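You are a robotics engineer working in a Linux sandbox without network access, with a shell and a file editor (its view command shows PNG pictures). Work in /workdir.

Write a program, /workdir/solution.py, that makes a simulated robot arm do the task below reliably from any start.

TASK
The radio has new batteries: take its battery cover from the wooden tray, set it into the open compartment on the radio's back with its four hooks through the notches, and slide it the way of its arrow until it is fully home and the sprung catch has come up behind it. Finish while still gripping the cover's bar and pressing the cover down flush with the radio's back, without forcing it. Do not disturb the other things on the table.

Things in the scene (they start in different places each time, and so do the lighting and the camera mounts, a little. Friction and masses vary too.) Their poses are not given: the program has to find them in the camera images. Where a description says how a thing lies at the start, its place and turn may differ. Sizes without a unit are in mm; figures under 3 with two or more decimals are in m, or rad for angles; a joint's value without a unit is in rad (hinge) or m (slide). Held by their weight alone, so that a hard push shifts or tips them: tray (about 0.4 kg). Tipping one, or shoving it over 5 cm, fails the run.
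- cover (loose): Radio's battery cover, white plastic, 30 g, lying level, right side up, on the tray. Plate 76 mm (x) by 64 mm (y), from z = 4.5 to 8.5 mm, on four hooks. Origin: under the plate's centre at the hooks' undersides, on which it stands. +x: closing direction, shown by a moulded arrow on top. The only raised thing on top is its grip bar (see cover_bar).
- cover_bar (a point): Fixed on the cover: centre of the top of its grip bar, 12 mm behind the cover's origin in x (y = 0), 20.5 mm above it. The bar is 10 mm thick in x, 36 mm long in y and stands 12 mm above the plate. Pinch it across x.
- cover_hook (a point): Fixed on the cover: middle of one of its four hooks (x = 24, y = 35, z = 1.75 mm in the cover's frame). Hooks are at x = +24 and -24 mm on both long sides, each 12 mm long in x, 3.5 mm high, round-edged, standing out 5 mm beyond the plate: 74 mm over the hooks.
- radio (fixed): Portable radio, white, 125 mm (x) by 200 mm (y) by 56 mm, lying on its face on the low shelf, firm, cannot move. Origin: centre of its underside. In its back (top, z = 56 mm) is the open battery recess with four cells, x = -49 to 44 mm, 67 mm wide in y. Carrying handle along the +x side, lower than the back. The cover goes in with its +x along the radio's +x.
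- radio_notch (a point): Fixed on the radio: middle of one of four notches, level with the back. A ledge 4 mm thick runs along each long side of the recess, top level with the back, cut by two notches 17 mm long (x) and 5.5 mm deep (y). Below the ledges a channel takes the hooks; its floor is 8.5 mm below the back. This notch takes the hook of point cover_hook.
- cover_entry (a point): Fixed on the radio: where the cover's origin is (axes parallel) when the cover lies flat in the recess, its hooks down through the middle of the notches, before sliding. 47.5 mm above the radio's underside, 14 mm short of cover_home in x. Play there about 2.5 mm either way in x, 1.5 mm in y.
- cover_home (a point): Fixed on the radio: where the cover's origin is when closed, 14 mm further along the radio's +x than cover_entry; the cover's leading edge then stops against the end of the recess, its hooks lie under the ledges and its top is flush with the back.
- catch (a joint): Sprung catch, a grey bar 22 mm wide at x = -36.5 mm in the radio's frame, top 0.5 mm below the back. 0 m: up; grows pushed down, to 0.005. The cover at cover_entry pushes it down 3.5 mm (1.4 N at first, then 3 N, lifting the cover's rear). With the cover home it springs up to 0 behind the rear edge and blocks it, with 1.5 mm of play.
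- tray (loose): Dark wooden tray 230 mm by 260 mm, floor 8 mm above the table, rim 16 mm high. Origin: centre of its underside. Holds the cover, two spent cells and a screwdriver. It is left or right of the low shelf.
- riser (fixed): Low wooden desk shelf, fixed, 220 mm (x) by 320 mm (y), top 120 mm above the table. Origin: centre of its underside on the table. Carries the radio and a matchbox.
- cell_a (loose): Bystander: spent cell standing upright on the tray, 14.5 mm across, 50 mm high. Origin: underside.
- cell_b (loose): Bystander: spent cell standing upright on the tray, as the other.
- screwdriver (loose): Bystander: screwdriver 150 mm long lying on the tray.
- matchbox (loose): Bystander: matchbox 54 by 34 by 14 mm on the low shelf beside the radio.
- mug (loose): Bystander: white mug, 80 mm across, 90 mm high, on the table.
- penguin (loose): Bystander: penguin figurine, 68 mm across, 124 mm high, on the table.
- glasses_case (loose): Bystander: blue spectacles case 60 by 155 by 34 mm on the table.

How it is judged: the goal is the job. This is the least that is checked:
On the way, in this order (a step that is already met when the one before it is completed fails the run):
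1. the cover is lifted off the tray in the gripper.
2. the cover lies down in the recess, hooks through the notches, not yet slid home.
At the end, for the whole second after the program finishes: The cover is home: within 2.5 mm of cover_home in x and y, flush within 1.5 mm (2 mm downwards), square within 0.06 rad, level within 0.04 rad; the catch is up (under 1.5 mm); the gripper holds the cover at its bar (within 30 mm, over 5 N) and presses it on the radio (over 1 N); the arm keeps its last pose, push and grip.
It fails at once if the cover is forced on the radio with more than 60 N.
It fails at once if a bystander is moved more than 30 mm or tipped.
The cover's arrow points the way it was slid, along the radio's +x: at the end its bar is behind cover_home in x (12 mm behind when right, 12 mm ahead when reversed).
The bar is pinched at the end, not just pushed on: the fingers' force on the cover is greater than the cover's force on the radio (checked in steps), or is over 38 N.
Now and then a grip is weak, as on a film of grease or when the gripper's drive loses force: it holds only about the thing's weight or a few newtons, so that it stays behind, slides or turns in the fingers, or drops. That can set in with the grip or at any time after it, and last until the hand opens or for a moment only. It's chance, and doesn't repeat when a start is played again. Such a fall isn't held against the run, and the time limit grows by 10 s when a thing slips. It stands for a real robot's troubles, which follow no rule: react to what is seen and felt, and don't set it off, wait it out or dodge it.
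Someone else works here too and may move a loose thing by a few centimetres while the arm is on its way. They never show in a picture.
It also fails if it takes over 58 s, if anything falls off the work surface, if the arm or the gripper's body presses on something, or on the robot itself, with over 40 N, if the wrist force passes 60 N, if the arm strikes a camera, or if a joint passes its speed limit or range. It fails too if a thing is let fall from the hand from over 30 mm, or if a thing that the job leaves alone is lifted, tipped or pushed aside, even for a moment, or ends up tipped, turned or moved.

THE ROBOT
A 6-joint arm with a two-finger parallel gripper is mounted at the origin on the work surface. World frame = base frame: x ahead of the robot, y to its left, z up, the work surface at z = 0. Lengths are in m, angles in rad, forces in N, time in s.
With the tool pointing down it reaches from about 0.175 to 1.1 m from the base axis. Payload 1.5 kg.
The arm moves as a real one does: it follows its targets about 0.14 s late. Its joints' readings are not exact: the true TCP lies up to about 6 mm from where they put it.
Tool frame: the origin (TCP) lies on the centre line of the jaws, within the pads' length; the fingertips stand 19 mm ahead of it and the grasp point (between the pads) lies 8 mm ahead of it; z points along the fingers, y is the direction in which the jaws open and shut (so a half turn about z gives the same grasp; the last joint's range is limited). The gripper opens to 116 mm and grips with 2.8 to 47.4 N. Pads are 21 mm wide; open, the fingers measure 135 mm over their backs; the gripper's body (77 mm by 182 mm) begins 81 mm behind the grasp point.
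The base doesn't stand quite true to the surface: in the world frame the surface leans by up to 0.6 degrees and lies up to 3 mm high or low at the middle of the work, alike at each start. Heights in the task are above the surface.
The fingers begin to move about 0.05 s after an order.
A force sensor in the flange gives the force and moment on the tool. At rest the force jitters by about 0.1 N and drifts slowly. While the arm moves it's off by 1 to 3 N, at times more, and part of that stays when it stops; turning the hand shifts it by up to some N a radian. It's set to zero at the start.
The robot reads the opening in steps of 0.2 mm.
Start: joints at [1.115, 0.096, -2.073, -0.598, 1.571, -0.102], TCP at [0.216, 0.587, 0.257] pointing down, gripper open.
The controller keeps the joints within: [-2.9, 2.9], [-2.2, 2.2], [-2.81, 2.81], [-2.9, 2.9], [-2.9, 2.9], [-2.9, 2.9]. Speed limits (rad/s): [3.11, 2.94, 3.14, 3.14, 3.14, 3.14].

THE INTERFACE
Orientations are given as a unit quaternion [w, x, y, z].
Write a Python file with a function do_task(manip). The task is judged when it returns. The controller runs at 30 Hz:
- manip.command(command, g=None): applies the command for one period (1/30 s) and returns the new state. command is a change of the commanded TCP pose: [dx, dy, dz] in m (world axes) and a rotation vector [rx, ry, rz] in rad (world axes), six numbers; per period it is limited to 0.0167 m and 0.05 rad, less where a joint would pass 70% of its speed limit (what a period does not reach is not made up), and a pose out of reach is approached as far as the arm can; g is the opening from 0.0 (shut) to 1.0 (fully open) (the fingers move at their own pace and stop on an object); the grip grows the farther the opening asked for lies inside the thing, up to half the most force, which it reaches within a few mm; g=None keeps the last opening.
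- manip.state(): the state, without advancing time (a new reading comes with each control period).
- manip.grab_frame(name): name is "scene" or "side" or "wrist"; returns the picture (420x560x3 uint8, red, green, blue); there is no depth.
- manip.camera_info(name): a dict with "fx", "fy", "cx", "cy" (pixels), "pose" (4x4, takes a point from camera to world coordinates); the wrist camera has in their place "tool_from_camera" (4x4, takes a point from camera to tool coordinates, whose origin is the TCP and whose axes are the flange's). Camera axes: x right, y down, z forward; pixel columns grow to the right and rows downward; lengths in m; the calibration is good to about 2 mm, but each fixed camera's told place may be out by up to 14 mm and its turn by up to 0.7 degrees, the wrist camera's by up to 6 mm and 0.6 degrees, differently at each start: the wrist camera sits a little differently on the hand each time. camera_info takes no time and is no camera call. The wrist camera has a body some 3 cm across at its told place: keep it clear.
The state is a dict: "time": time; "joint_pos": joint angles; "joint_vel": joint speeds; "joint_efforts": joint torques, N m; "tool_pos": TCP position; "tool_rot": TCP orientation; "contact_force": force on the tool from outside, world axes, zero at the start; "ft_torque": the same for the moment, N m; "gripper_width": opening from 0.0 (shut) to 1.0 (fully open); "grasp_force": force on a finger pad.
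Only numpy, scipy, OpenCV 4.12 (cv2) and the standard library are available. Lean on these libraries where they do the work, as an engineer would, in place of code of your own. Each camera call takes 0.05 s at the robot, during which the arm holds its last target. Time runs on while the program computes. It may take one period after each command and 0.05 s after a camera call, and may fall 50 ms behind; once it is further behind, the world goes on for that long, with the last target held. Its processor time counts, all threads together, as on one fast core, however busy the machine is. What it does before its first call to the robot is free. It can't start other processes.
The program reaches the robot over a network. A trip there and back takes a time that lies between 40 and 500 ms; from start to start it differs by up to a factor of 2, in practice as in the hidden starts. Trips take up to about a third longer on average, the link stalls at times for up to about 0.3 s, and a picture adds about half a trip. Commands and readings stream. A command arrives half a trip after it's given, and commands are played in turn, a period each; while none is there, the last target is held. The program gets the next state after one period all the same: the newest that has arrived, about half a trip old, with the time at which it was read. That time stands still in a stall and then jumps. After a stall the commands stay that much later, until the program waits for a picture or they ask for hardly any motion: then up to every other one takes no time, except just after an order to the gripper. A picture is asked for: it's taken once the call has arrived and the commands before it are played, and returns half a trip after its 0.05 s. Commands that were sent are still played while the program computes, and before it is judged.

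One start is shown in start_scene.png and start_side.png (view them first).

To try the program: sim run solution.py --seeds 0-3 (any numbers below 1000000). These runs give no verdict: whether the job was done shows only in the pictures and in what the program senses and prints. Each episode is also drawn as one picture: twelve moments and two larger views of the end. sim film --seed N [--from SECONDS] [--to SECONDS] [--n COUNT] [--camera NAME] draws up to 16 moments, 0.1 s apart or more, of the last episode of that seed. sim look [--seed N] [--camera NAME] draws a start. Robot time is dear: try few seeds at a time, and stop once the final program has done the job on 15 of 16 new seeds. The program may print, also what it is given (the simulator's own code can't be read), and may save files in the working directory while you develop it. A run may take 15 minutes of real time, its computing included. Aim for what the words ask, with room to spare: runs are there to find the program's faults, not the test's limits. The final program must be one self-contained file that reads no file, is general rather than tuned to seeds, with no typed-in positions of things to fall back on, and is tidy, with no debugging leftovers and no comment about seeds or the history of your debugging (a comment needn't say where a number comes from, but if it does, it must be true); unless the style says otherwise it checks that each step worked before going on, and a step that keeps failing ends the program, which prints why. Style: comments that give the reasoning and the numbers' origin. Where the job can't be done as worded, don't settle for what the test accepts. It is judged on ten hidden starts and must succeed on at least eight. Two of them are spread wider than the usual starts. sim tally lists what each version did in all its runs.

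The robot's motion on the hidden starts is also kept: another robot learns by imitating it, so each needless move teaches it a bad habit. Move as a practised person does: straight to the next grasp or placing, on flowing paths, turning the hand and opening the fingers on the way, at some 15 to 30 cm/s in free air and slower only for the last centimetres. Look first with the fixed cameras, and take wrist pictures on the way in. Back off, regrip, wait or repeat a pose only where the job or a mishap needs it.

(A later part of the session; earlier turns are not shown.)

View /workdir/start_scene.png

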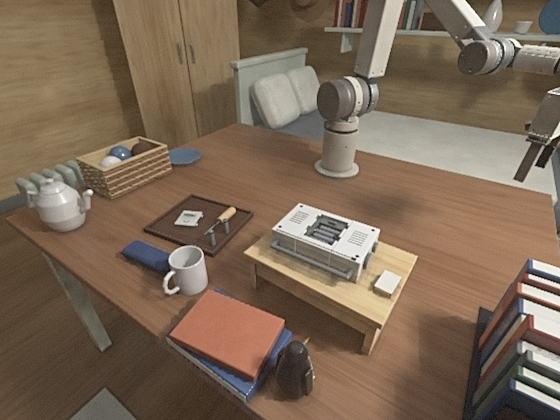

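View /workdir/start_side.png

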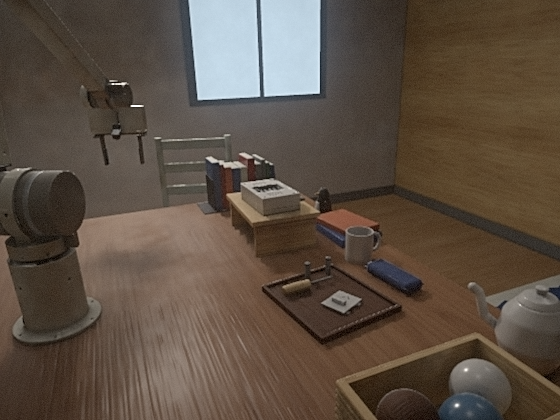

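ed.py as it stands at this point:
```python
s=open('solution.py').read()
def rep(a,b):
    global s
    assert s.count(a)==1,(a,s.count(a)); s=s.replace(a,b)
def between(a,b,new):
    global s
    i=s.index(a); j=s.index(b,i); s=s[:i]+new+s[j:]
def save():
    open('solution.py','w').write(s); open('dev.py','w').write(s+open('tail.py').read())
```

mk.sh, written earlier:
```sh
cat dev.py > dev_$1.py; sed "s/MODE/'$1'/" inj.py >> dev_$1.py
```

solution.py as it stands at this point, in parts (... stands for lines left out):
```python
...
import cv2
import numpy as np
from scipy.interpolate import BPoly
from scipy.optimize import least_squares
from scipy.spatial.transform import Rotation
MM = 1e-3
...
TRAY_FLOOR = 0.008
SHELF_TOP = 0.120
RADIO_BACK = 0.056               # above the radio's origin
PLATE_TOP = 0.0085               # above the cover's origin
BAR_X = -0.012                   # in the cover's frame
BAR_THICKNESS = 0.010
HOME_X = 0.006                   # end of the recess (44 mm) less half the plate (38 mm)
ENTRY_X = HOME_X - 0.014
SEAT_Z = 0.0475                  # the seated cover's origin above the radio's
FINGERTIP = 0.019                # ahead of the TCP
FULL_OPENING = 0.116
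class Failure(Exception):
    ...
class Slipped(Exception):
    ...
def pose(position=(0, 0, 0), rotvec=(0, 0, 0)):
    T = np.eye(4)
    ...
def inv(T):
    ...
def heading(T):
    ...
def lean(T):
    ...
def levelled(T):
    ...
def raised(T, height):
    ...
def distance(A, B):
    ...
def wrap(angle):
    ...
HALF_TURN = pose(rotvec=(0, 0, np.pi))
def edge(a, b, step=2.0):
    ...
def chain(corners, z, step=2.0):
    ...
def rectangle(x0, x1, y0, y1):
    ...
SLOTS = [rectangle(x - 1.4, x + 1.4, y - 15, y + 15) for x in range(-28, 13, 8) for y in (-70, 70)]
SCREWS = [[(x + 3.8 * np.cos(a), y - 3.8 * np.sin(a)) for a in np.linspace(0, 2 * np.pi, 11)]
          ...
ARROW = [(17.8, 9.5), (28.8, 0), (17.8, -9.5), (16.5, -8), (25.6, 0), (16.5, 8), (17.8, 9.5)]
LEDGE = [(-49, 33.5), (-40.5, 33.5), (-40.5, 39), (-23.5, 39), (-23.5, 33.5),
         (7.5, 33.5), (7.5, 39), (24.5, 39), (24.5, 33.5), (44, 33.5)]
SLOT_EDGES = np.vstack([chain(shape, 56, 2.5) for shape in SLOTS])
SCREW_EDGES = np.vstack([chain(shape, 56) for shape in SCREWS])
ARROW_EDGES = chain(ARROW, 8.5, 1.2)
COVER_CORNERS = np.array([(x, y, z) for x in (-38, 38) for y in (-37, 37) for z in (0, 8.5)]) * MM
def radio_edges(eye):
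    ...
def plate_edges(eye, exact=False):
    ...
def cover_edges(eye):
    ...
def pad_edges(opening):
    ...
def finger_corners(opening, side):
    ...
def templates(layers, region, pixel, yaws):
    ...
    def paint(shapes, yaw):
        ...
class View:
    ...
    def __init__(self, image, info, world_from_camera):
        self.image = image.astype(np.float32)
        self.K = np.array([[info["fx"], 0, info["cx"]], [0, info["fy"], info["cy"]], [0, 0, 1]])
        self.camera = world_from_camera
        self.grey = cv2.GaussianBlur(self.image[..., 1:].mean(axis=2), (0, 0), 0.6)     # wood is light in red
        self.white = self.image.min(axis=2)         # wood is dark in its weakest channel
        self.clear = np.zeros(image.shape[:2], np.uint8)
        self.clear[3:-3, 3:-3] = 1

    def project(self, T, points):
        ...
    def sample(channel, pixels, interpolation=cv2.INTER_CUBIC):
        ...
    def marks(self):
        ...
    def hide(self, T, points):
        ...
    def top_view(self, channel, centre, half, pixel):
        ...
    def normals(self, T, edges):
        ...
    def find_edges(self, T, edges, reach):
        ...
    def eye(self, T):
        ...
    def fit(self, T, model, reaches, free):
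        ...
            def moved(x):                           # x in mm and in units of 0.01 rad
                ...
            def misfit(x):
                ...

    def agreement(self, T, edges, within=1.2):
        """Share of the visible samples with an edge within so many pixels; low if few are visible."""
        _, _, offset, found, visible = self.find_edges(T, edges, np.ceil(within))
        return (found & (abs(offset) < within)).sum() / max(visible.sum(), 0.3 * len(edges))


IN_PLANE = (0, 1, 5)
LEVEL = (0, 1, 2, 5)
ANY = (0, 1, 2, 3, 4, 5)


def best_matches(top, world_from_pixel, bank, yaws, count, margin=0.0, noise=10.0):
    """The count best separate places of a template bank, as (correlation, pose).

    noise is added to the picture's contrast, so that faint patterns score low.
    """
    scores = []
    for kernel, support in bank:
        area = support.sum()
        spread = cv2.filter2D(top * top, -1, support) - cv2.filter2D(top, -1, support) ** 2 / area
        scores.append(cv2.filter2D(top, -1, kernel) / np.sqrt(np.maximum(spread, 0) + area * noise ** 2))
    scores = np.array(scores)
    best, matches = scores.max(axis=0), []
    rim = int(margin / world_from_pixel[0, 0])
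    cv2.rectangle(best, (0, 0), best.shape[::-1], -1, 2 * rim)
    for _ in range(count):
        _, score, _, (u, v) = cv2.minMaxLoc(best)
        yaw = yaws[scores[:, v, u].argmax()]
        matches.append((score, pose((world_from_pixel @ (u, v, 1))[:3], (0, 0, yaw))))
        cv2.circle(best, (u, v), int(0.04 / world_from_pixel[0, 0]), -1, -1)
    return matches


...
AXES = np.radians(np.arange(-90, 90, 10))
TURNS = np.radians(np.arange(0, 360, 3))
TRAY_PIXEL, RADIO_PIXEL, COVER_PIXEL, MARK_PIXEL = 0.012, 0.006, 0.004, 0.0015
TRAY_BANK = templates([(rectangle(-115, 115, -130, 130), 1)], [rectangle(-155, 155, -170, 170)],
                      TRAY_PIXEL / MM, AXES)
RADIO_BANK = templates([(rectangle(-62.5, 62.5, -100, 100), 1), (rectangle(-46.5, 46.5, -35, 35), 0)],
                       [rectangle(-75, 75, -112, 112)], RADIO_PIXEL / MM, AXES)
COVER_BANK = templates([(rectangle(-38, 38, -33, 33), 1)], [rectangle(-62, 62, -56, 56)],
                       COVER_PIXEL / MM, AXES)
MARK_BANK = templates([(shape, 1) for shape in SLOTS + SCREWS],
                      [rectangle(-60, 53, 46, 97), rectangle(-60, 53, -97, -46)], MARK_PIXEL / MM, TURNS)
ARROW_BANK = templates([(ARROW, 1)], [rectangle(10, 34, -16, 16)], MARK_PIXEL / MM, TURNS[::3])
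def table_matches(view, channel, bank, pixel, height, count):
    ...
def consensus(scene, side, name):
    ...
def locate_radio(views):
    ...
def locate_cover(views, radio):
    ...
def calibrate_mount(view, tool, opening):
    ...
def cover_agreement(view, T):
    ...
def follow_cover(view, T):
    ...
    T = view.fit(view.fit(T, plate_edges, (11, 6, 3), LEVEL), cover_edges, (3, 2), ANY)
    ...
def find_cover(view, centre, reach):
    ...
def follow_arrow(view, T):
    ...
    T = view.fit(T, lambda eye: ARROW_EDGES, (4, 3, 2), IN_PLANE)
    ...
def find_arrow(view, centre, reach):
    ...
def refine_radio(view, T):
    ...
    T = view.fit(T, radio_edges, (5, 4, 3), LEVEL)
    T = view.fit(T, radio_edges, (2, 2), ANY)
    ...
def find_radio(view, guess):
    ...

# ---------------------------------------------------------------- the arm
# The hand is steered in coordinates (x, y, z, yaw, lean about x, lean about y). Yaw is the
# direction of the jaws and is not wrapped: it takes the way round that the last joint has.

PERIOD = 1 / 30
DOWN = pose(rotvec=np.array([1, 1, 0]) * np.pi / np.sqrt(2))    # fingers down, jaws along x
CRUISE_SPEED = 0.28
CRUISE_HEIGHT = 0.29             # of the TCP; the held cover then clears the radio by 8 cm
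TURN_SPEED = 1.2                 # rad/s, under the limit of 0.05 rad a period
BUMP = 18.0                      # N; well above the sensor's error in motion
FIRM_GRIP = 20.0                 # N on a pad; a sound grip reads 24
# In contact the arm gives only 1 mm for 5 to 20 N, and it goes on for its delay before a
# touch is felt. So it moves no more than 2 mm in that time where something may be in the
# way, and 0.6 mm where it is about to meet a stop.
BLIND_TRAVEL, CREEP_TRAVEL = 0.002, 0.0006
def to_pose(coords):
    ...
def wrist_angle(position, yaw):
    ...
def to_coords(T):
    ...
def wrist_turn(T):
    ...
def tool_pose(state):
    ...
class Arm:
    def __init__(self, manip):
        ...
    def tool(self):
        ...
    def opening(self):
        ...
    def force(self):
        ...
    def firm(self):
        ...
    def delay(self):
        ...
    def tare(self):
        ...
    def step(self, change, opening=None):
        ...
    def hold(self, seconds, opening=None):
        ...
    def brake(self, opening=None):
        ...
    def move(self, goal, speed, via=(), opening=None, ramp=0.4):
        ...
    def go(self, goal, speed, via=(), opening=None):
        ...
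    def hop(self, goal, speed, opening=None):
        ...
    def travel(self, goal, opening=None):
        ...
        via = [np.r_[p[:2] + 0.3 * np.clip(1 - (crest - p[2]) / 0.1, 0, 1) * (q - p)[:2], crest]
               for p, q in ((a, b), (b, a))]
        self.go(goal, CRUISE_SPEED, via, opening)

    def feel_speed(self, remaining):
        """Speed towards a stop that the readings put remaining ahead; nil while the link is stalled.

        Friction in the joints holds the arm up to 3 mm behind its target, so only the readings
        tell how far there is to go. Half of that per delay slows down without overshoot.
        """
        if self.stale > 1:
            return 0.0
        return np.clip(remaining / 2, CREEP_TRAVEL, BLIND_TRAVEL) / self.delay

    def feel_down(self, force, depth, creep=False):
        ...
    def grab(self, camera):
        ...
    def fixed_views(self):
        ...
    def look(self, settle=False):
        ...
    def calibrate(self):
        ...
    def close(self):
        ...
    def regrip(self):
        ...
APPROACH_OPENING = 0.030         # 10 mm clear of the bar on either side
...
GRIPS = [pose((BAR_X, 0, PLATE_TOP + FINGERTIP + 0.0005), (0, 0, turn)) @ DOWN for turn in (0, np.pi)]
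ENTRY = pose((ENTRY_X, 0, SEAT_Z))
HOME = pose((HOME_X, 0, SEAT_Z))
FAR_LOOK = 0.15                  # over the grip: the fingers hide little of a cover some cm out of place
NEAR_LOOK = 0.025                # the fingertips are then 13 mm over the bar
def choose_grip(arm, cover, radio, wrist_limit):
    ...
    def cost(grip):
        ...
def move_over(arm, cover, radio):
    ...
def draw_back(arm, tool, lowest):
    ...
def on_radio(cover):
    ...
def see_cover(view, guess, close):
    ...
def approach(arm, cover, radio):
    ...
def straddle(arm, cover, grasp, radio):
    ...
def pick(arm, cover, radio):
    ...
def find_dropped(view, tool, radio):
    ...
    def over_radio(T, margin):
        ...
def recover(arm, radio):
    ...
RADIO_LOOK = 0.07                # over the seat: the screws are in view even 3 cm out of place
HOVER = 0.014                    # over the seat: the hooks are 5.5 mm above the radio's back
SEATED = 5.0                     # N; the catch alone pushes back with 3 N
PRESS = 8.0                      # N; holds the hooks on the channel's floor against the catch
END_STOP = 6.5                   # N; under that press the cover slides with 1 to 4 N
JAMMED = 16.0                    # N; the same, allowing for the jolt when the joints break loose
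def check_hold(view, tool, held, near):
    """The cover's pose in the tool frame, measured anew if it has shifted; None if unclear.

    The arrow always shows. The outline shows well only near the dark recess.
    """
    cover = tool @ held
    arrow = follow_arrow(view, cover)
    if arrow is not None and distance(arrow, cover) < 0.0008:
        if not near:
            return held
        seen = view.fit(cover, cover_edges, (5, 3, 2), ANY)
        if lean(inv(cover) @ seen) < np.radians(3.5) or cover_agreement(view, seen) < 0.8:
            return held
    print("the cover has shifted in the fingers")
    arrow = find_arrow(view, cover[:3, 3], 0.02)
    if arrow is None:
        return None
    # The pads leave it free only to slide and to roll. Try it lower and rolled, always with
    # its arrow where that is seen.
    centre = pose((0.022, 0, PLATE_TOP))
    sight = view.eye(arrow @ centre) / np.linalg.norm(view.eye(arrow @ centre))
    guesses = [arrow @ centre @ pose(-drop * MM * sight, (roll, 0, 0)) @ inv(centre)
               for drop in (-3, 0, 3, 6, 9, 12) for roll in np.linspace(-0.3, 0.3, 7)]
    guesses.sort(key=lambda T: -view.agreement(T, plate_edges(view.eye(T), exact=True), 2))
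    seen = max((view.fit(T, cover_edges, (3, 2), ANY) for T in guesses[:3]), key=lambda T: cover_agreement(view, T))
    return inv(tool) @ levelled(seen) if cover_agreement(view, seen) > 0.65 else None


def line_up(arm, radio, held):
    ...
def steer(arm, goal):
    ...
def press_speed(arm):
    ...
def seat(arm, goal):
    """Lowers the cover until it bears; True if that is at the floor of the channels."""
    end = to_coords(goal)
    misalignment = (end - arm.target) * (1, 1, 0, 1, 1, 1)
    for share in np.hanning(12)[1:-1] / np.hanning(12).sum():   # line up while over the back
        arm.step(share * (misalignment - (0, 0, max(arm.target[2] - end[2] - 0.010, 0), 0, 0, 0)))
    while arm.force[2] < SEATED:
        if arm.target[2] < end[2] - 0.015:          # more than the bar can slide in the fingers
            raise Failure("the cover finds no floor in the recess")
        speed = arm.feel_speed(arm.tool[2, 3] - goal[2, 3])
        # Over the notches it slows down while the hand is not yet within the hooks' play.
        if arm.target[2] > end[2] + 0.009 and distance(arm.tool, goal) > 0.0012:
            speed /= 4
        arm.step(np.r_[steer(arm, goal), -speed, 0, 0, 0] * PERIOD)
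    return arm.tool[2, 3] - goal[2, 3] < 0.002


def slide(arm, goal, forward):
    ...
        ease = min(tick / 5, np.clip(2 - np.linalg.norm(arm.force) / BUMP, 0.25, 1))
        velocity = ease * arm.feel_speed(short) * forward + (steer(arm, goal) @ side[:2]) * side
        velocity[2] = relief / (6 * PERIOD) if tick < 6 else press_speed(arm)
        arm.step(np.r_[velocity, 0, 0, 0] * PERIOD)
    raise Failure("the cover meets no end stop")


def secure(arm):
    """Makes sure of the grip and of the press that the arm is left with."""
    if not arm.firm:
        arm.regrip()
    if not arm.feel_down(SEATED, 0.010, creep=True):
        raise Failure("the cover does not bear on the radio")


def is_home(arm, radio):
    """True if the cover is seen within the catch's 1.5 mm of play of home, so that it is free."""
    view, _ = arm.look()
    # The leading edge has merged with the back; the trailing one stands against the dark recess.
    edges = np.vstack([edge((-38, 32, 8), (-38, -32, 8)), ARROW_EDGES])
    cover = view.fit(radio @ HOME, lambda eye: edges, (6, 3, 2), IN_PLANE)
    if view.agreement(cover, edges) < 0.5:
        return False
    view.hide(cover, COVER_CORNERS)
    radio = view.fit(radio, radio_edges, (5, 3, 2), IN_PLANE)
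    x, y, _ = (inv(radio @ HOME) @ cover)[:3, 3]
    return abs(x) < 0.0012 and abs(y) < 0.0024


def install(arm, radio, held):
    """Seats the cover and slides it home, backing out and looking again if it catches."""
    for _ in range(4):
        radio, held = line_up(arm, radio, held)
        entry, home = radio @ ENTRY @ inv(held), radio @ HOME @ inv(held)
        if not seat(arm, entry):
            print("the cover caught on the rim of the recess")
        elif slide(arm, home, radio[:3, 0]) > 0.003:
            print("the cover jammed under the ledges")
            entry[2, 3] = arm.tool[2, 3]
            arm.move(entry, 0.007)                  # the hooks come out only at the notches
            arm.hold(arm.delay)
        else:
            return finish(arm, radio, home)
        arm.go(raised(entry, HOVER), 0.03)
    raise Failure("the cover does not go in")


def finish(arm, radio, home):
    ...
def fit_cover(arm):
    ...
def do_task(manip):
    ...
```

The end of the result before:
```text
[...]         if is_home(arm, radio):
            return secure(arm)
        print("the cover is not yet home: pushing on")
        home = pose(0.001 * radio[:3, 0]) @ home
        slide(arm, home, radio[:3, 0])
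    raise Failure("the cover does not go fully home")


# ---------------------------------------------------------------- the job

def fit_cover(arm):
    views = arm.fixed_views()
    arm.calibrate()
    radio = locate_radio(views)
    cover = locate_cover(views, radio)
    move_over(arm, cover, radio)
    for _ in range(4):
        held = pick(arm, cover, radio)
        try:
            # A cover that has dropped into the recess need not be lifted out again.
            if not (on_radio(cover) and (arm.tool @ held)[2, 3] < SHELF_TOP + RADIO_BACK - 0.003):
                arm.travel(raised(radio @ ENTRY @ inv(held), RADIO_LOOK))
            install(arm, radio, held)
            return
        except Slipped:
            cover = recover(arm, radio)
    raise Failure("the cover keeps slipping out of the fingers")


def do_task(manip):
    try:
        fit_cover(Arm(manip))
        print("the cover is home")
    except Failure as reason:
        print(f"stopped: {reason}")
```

```bash
cd /workdir; python3 - <<'E'
from ed import *
rep('''            entry[2, 3] = arm.tool[2, 3]
            arm.move(entry, 0.007)                  # the hooks come out only at the notches
            arm.hold(arm.delay)
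''','''            slide_back(arm, entry, radio[:3, 0])
''')
rep('''def secure(arm):''','''def slide_back(arm, entry, forward):
    """Returns the hooks to the notches, the only place where they come out."""
    for _ in range(round(6 / PERIOD)):
        ahead = (arm.tool[:3, 3] - entry[:3, 3]) @ forward
        if ahead < 0.001:
            return
        if arm.force @ forward > JAMMED:
            break
        arm.step(np.r_[-arm.feel_speed(ahead) * forward + (0, 0, press_speed(arm)), 0, 0, 0] * PERIOD)
    raise Failure("the cover is stuck half way")


def secure(arm):''')
rep("    return arm.tool[2, 3] - goal[2, 3] < 0.002\n","    # Caught on the rim it stands higher: by 8.5 mm on its hooks, by 4 mm on its plate.\n    return arm.tool[2, 3] - goal[2, 3] < 0.0025\n")
rep("CRUISE_HEIGHT = 0.29             # of the TCP; the held cover then clears the radio by 8 cm","CRUISE_HEIGHT = 0.29             # the arcs bend towards this; the radio's back is at 0.176")
rep("CRUISE_SPEED = 0.28\n","CRUISE_SPEED = 0.28              # m/s, under the limit of 0.0167 m a period\n")
rep('''        Friction in the joints holds the arm up to 3 mm behind its target, so only the readings
        tell how far there is to go. Half of that per delay slows down without overshoot.''','''        Friction in the joints holds the arm some mm behind its target, so only the readings
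        tell how far there is to go. They are old, so it covers only half of that per delay.''')
rep('''        self.grey = cv2.GaussianBlur(self.image[..., 1:].mean(axis=2), (0, 0), 0.6)     # wood is light in red
        self.white = self.image.min(axis=2)         # wood is dark in its weakest channel
''','''        # White plastic stands out from wood least in red and most in wood's weakest channel.
        self.grey = cv2.GaussianBlur(self.image[..., 1:].mean(axis=2), (0, 0), 0.6)
        self.white = self.image.min(axis=2)
''')
rep('''    noise is added to the picture's contrast, so that faint patterns score low.''','''    Places within margin of the border are left out. noise is added to the picture's
    contrast, so that faint patterns score low.''')
rep('''IN_PLANE = (0, 1, 5)''','''# What View.fit may change.
IN_PLANE = (0, 1, 5)''')
rep('''    seen = max((view.fit(T, cover_edges, (3, 2), ANY) for T in guesses[:3]), key=lambda T: cover_agreement(view, T))
''','''    fits = [view.fit(T, cover_edges, (3, 2), ANY) for T in guesses[:3]]
    seen = max(fits, key=lambda T: cover_agreement(view, T))
''')
rep('''    return abs(x) < 0.0012 and abs(y) < 0.0024''','''    return abs(x) < 0.0012 and abs(y) < 0.0024      # the recess leaves only 1.5 mm sideways''')
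save()
E
cat >> inj.py <<'E'
_fs=Arm.feel_speed; _slide=slide
def slide(arm,goal,f):
    global JAMMED
    if _mode=='stuck' and not _st.get('f2'):
        _st['f2']=1
        def fs(a,r):
            global JAMMED
            if r<0.007: JAMMED=-100
            return _fs(a,r)
        Arm.feel_speed=fs; r=_slide(arm,goal,f); Arm.feel_speed=_fs; JAMMED=16.; return r
    r=_slide(arm,goal,f)
    if _mode=='stuck': arm.regrip(); print('  regripped at home',arm.force)
    return r
E
sh mk.sh stuck; sim run dev_stuck.py --seeds 5; sed -n '/^def consensus/,/^def choose_grip/p' solution.py
```

```text
seed 5: stopped at 25.77 s: the force at the wrist passed 60 N (25.77 s, 0.62 s of it while the program computed)
  peaks (forces smoothed over 0.04 s; joint_speed as a share of its limit): {'wrist_N': 60.18, 'joint_speed': 0.29}
  printed:
      [3.1] see_cover maxF 0 [420.04 289.43  14.15] [ 1.01 -0.7  -7.08] ag 1.00 moved 8.9
      [4.6] see_cover maxF 0 [419.64 287.65  11.  ] [ 0.82 -0.14 -7.39] ag 1.00 moved 1.8
      [6.2] see_cover maxF 0 [419.24 287.66  10.57] [ 0.61 -0.18 -7.51] ag 1.00 moved 0.3
      [6.2] pick maxF 2 off [-0.21 -0.2   1.2 ] F [0.17 0.14 0.58] grip 24 q6 -0.95 delay 0.29
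      [11.0] line_up maxF 1 [ 405.59 -360.67  121.41] [ 0.    0.   -6.47] coarse err 6 res [ 1.42 -0.24 17.19]
      [13.4] seat maxF 5 True [-0.18 -0.52  1.01] F [0.04 1.71 5.27]
      [15.7] slide maxF 32 6.75 [-6.78  0.16  0.78] F [-2.92  0.17  7.94]
    the cover jammed under the ledges
      [19.1] line_up maxF 1 [ 405.81 -360.71  121.47] [ 0.    0.   -6.44] coarse err 0 res [-0.29  0.67 14.46]
      [21.3] seat maxF 5 True [-0.18  0.04  1.04] F [0.25 1.13 5.24]
      [25.0] slide maxF 30 -0.21 [ 0.17 -0.39  0.61] F [-7.05  1.9  11.98]
    weak grip: gripping afresh
      regripped at home [-40.35  11.36  33.14]
seed 5 drawn, picture: /workdir/pics/film_52_5.png
1 run
def consensus(scene, side, name):
    """The best of the two fixed cameras' matches.

    One that the other camera confirms wins over a lone one, but one camera is enough:
    the shelf or a bystander may block the other.
    """
    options = scene + side
    for score_a, A in scene:
        for score_b, B in side:
            if distance(A, B) < 0.07:               # each may be some 3 cm out
                T = (A if score_a > score_b else B).copy()
                T[:3, 3] = (A[:3, 3] + B[:3, 3]) / 2
                options.append((max(score_a, score_b) + 0.2 * min(score_a, score_b), T))
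    score, T = max(options, key=lambda m: m[0], default=(0, None))
    if score < 0.55:
        raise Failure(f"the fixed cameras do not show the {name}")
    return T


def locate_radio(views):
    matches = [table_matches(v, v.white, RADIO_BANK, RADIO_PIXEL, SHELF_TOP + RADIO_BACK, 3) for v in views]
    return raised(consensus(*matches, "radio"), -RADIO_BACK)


def locate_cover(views, radio):
    """Other small white things are about, so the cover must be on the tray and off the shelf."""
    matches = []
    for view in views:
        # Red less blue tells the tray from the table even under glare, which adds to both.
        drab = view.image[..., 2] - view.image[..., 0]
        trays = table_matches(view, drab, TRAY_BANK, TRAY_PIXEL, TRAY_FLOOR, 6)
        eye, rated = view.camera[:3, 3], []
        for score, T in table_matches(view, view.white, COVER_BANK, COVER_PIXEL, TRAY_FLOOR + PLATE_TOP, 8):
            at_shelf_height = pose(eye + (T[:3, 3] - eye) * (eye[2] - SHELF_TOP) / (eye[2] - T[2, 3]))
            if min(distance(T, radio), distance(at_shelf_height, radio)) > 0.2:
                tray = max((s for s, tray in trays if distance(tray, T) < 0.11), default=0)
                rated.append((score + 0.5 * tray, T))
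        matches.append(rated)
    return raised(consensus(*matches, "cover"), -PLATE_TOP)


def calibrate_mount(view, tool, opening):
    """The wrist camera's mount, corrected so that it sees the pads where they are."""
    edges = pad_edges(opening)
    pixels, normals = view.normals(tool, edges)
    view.grey = cv2.GaussianBlur(view.image[..., 0], (0, 0), 0.6)       # wood is brightest in red
    # 6 mm and 0.6 degrees shift the pads by some 20 pixels: find that shift first.
    shifts = np.mgrid[-26:27, -26:27].reshape(2, -1).T
    bright, dark = (view.sample(view.grey, pixels + d * normals + shifts[:, None]) for d in (-4, 4))
    shift = shifts[(bright - dark).sum(axis=1).argmax()]
    depth = (inv(view.camera) @ tool @ (0, 0, FINGERTIP, 1))[2]
    seen = pose(view.camera[:3, :2] @ shift * depth / view.K[0, 0]) @ tool
    seen = view.fit(seen, lambda eye: edges, (7, 4, 2), LEVEL)
    if view.agreement(seen, edges) < 0.5:
        raise Failure("the wrist camera does not show the finger pads")
    return inv(seen) @ view.camera


def cover_agreement(view, T):
    """Both must fit: the outline fixes the distance, the arrow the side and the direction."""
    return min(view.agreement(T, plate_edges(view.eye(T), exact=True)), view.agreement(T, ARROW_EDGES))


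def follow_cover(view, T):
    """The cover's pose from an earlier one good to a few mm, or None.

    A finger may hide the arrow now, so a well-fitting outline is enough.
    """
    T = view.fit(view.fit(T, plate_edges, (11, 6, 3), LEVEL), cover_edges, (3, 2), ANY)
    fits = cover_agreement(view, T) > 0.6 or view.agreement(T, plate_edges(view.eye(T), exact=True)) > 0.9
    return T if fits else None


def find_cover(view, centre, reach):
    """The cover's pose, by its outline, within reach of centre (a guess at its origin), or None."""
    top, grid = view.top_view(view.white, np.add(centre, (0, 0, PLATE_TOP)), (reach + 0.06,) * 2, COVER_PIXEL)
    for _, T in best_matches(top, grid, COVER_BANK, AXES, 3):
        T = view.fit(raised(T, -PLATE_TOP), plate_edges, (11, 6, 3), LEVEL)
        T = max((T, T @ HALF_TURN), key=lambda T: view.agreement(T, ARROW_EDGES, 2))
        T = view.fit(T, cover_edges, (4, 3, 2), ANY)
        if cover_agreement(view, T) > 0.7:
            return T
    return None


def follow_arrow(view, T):
    """T moved in its plane until its arrow is on the picture's, or None."""
    T = view.fit(T, lambda eye: ARROW_EDGES, (4, 3, 2), IN_PLANE)
    return T if view.agreement(T, ARROW_EDGES) > 0.7 else None


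def find_arrow(view, centre, reach):
    """The cover's pose by its arrow alone, taken to be level at centre's height, or None.

    This is for when the outline hardly shows against the white radio.
    """
    top, grid = view.top_view(view.marks(), np.add(centre, (0, 0, PLATE_TOP)), (reach + 0.04,) * 2, MARK_PIXEL)
    for score, T in best_matches(top, grid, ARROW_BANK, TURNS[::3], 3, noise=3.0):
        T = follow_arrow(view, raised(T, -PLATE_TOP)) if score > 0.5 else None
        if T is not None:
            return T
    return None


def refine_radio(view, T):
    """The radio's pose from a guess good to less than half the slots' pitch, or None."""
    T = view.fit(T, radio_edges, (5, 4, 3), LEVEL)
    T = view.fit(T, radio_edges, (2, 2), ANY)
    # The slots also fit when shifted or turned round; the screws do not.
    return T if min(view.agreement(T, SLOT_EDGES), view.agreement(T, SCREW_EDGES)) > 0.6 else None


def find_radio(view, guess):
    """The radio's pose within 6 cm and 12 degrees of guess or of guess turned round, or None."""
    margin = 0.11                                   # half the template
    top, grid = view.top_view(view.marks(), guess[:3, 3] + (0, 0, RADIO_BACK), (0.06 + margin,) * 2, MARK_PIXEL)
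    for yaw in (heading(guess), heading(guess) + np.pi):
        picks = (round(yaw / TURNS[1]) + np.arange(-4, 5)) % len(TURNS)
        for _, T in best_matches(top, grid, [MARK_BANK[i] for i in picks], TURNS[picks], 2, margin):
            T = refine_radio(view, raised(T, -RADIO_BACK))
            if T is not None:
                return T
    return None


# ---------------------------------------------------------------- the arm
# The hand is steered in coordinates (x, y, z, yaw, lean about x, lean about y). Yaw is the
# direction of the jaws and is not wrapped: it takes the way round that the last joint has.

PERIOD = 1 / 30
DOWN = pose(rotvec=np.array([1, 1, 0]) * np.pi / np.sqrt(2))    # fingers down, jaws along x
CRUISE_SPEED = 0.28              # m/s, under the limit of 0.0167 m a period
CRUISE_HEIGHT = 0.29             # the arcs bend towards this; the radio's back is at 0.176
TURN_SPEED = 1.2                 # rad/s, under the limit of 0.05 rad a period
BUMP = 18.0                      # N; well above the sensor's error in motion
FIRM_GRIP = 20.0                 # N on a pad; a sound grip reads 24
# In contact the arm gives only 1 mm for 5 to 20 N, and it goes on for its delay before a
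# touch is felt. So it moves no more than 2 mm in that time where something may be in the
# way, and 0.6 mm where it is about to meet a stop.
BLIND_TRAVEL, CREEP_TRAVEL = 0.002, 0.0006


def to_pose(coords):
    return pose(coords[:3], (coords[4], coords[5], 0)) @ pose(rotvec=(0, 0, coords[3])) @ DOWN


def wrist_angle(position, yaw):
    """The last joint's angle. The start pose shows the TCP 64 mm beside the arm's plane."""
    base = np.arctan2(position[1], position[0]) - np.arcsin(0.064 / np.hypot(*position[:2]))
    return base - np.pi / 2 - yaw


def to_coords(T):
    tilt = Rotation.align_vectors([T[:3, 2]], [(0, 0, -1)])[0].as_rotvec()
    yaw = heading(pose(rotvec=-tilt) @ T @ inv(DOWN))
    wrist = wrist_angle(T[:3, 3], yaw)
    return np.r_[T[:3, 3], yaw + wrist - wrap(wrist), tilt[:2]]


def wrist_turn(T):
    coords = to_coords(T)
    return abs(wrist_angle(coords[:3], coords[3]))


def tool_pose(state):
    return pose(state["tool_pos"], Rotation.from_quat(np.roll(state["tool_rot"], -1)).as_rotvec())


class Arm:
    def __init__(self, manip):
        self.manip = manip
        self.state = manip.state()
        self.target = to_coords(self.tool)
        self.last_step = np.zeros(6)
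        self.force_zero = np.zeros(3)
        self.stale = 0                              # periods without a new reading
        self.picture_times = []
        self.holding = False
        self.wrist_info = manip.camera_info("wrist")
        self.mount = self.wrist_info["tool_from_camera"]

    @property
    def tool(self):
        return tool_pose(self.state)

    @property
    def opening(self):
        return self.state["gripper_width"] * FULL_OPENING

    @property
    def force(self):
        return self.state["contact_force"] - self.force_zero

    @property
    def firm(self):
        return self.state["grasp_force"] > FIRM_GRIP

    @property
    def delay(self):
        """From a command to feeling its effect: the arm's lag, a period and a network trip.

        A picture takes 0.05 s and a trip and a half.
        """
        return 0.14 + PERIOD + max(np.median(self.picture_times) - 0.05, 0.06) / 1.5

    def tare(self):
        """The sensor's zero wanders as the arm moves, so it is taken anew before each contact."""
        self.force_zero = self.state["contact_force"]

    def step(self, change, opening=None):
        """Changes the target for one period."""
        target, before = self.target + change, self.state["time"]
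        turn = Rotation.from_matrix((to_pose(target) @ inv(to_pose(self.target)))[:3, :3])
        self.state = self.manip.command(np.r_[change[:3], turn.as_rotvec()],
                                        None if opening is None else opening / FULL_OPENING)
        self.target, self.last_step = target, change
        self.stale = self.stale + 1 if self.state["time"] == before else 0
        if self.holding and self.opening < BAR_THICKNESS / 2:
            self.holding = False
            raise Slipped

    def hold(self, seconds, opening=None):
        for _ in range(round(seconds / PERIOD)):
            self.step(np.zeros(6), opening)

    def brake(self, opening=None):
        change = self.last_step
        for share in np.linspace(1, 0, 8)[1:]:
            self.step(share * change, opening)

    def move(self, goal, speed, via=(), opening=None, ramp=0.4):
        """Follows a Bezier curve to goal at an even speed with soft ends; False on a bump."""
        start, end = self.target, to_coords(goal)
        if wrist_turn(goal) > 2.88:
            raise Failure("the last joint cannot turn far enough")
        curve = BPoly(np.array([start[:3], *via, end[:3]])[:, None], [0, 1])(np.linspace(0, 1, 100))
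        arc = np.r_[0, np.cumsum(np.linalg.norm(np.diff(curve, axis=0), axis=1))]
        # The eased turn below peaks at 1.5 times its mean rate.
        seconds = max(arc[-1] / speed, 1.5 * np.linalg.norm(end[3:] - start[3:]) / TURN_SPEED, PERIOD)
        rate = np.convolve(np.ones(int(np.ceil(seconds / PERIOD))), np.hanning(round(ramp / PERIOD) + 2)[1:-1])
        for share in np.cumsum(rate) / rate.sum():
            position = [np.interp(share * arc[-1], arc, axis) for axis in curve.T]
            turn = start[3:] + share * share * (3 - 2 * share) * (end[3:] - start[3:])
            self.step(np.r_[position, turn] - self.target, opening)
            if np.linalg.norm(self.force) > BUMP and self.force @ self.last_step[:3] < 0:
                return False
        return True

    def go(self, goal, speed, via=(), opening=None):
        """A move through what should be free air."""
        if not self.move(goal, speed, via, opening):
            raise Failure("the hand ran into something")

    def hop(self, goal, speed, opening=None):
        """A short move that does its sideways part at the higher end."""
        low, high = sorted((self.target[:3], goal[:3, 3]), key=lambda p: p[2])
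        self.go(goal, speed, [np.r_[low[:2], high[2]]], opening)

    def travel(self, goal, opening=None):
        """Arcs over the things on the table: a low end of the path is left or met from straight above."""
        a, b = self.target[:3], goal[:3, 3]
        top = max(a[2], b[2])
        crest = max(top, min(CRUISE_HEIGHT, top + np.linalg.norm((b - a)[:2])))
        via = [np.r_[p[:2] + 0.3 * np.clip(1 - (crest - p[2]) / 0.1, 0, 1) * (q - p)[:2], crest]
               for p, q in ((a, b), (b, a))]
        self.go(goal, CRUISE_SPEED, via, opening)

    def feel_speed(self, remaining):
        """Speed towards a stop that the readings put remaining ahead; nil while the link is stalled.

        Friction in the joints holds the arm some mm behind its target, so only the readings
        tell how far there is to go. They are old, so it covers only half of that per delay.
        """
        if self.stale > 1:
            return 0.0
        return np.clip(remaining / 2, CREEP_TRAVEL, BLIND_TRAVEL) / self.delay

    def feel_down(self, force, depth, creep=False):
        """Sinks until something pushes back with force; False if nothing does within depth."""
        lowest = self.target[2] - depth
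        while self.force[2] < force:
            if self.target[2] < lowest:
                return False
            self.step(np.r_[0, 0, -self.feel_speed(0 if creep else depth), 0, 0, 0] * PERIOD)
        return True

    def grab(self, camera):
        before = self.state["time"]
        image = self.manip.grab_frame(camera)
        self.state = self.manip.state()
        self.picture_times.append(self.state["time"] - before)
        return image

    def fixed_views(self):
        infos = {name: self.manip.camera_info(name) for name in ("scene", "side")}
        return [View(self.grab(name), info, info["pose"]) for name, info in infos.items()]

    def look(self, settle=False):
        """A wrist picture with the fingers masked, and the tool's pose in it.

        With settle the arm first catches up with its target, for the exact measurements.
        """
        if settle:
            self.hold(0.27)
        earlier = self.state
        image = self.grab("wrist")
        # The picture shows the arm at the start of the camera's 0.05 s, the reading at their end.
        back = 0.05 / max(self.state["time"] - earlier["time"], 0.05)
        tool = self.tool
        tool[:3, 3] += back * (earlier["tool_pos"] - self.state["tool_pos"])
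        # What the controller could not reach is not made up: start again from where the arm is.
        if np.linalg.norm(self.target[:3] - self.state["tool_pos"]) > 0.02:
            self.hold(0.5)
            self.target = to_coords(self.tool)
        view = View(image, self.wrist_info, tool @ self.mount)
        for side in (1, -1):
            view.hide(tool, finger_corners(self.opening, side))
        return view, tool

    def calibrate(self):
        view = View(self.grab("wrist"), self.wrist_info, self.tool @ self.mount)
        self.mount = calibrate_mount(view, self.tool, self.opening)

    def close(self):
        """Shuts the fingers; True once they pinch something as thick as the bar, firmly."""
        for _ in range(round((0.5 + 2 * self.delay) / PERIOD)):
            self.step(np.zeros(6), 0.0)
            if self.firm and abs(self.opening - BAR_THICKNESS) < 0.002:
                return True
        return False

    def regrip(self):
        """Takes a fresh grip on the bar where it is; the cover must be resting on something."""
        print("weak grip: gripping afresh")
        for _ in range(3):
            self.hold(0.3, APPROACH_OPENING)
            if self.close():
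                return
        raise Failure("the gripper does not hold the bar firmly")


# ---------------------------------------------------------------- picking the cover up

APPROACH_OPENING = 0.030         # 10 mm clear of the bar on either side
# The fingertips go down to the plate: that is the longest grip, and the press does not
# then hang on the pads' friction.
GRIPS = [pose((BAR_X, 0, PLATE_TOP + FINGERTIP + 0.0005), (0, 0, turn)) @ DOWN for turn in (0, np.pi)]
ENTRY = pose((ENTRY_X, 0, SEAT_Z))
HOME = pose((HOME_X, 0, SEAT_Z))
FAR_LOOK = 0.15                  # over the grip: the fingers hide little of a cover some cm out of place
NEAR_LOOK = 0.025                # the fingertips are then 13 mm over the bar


def choose_grip(arm, cover, radio, wrist_limit):
```

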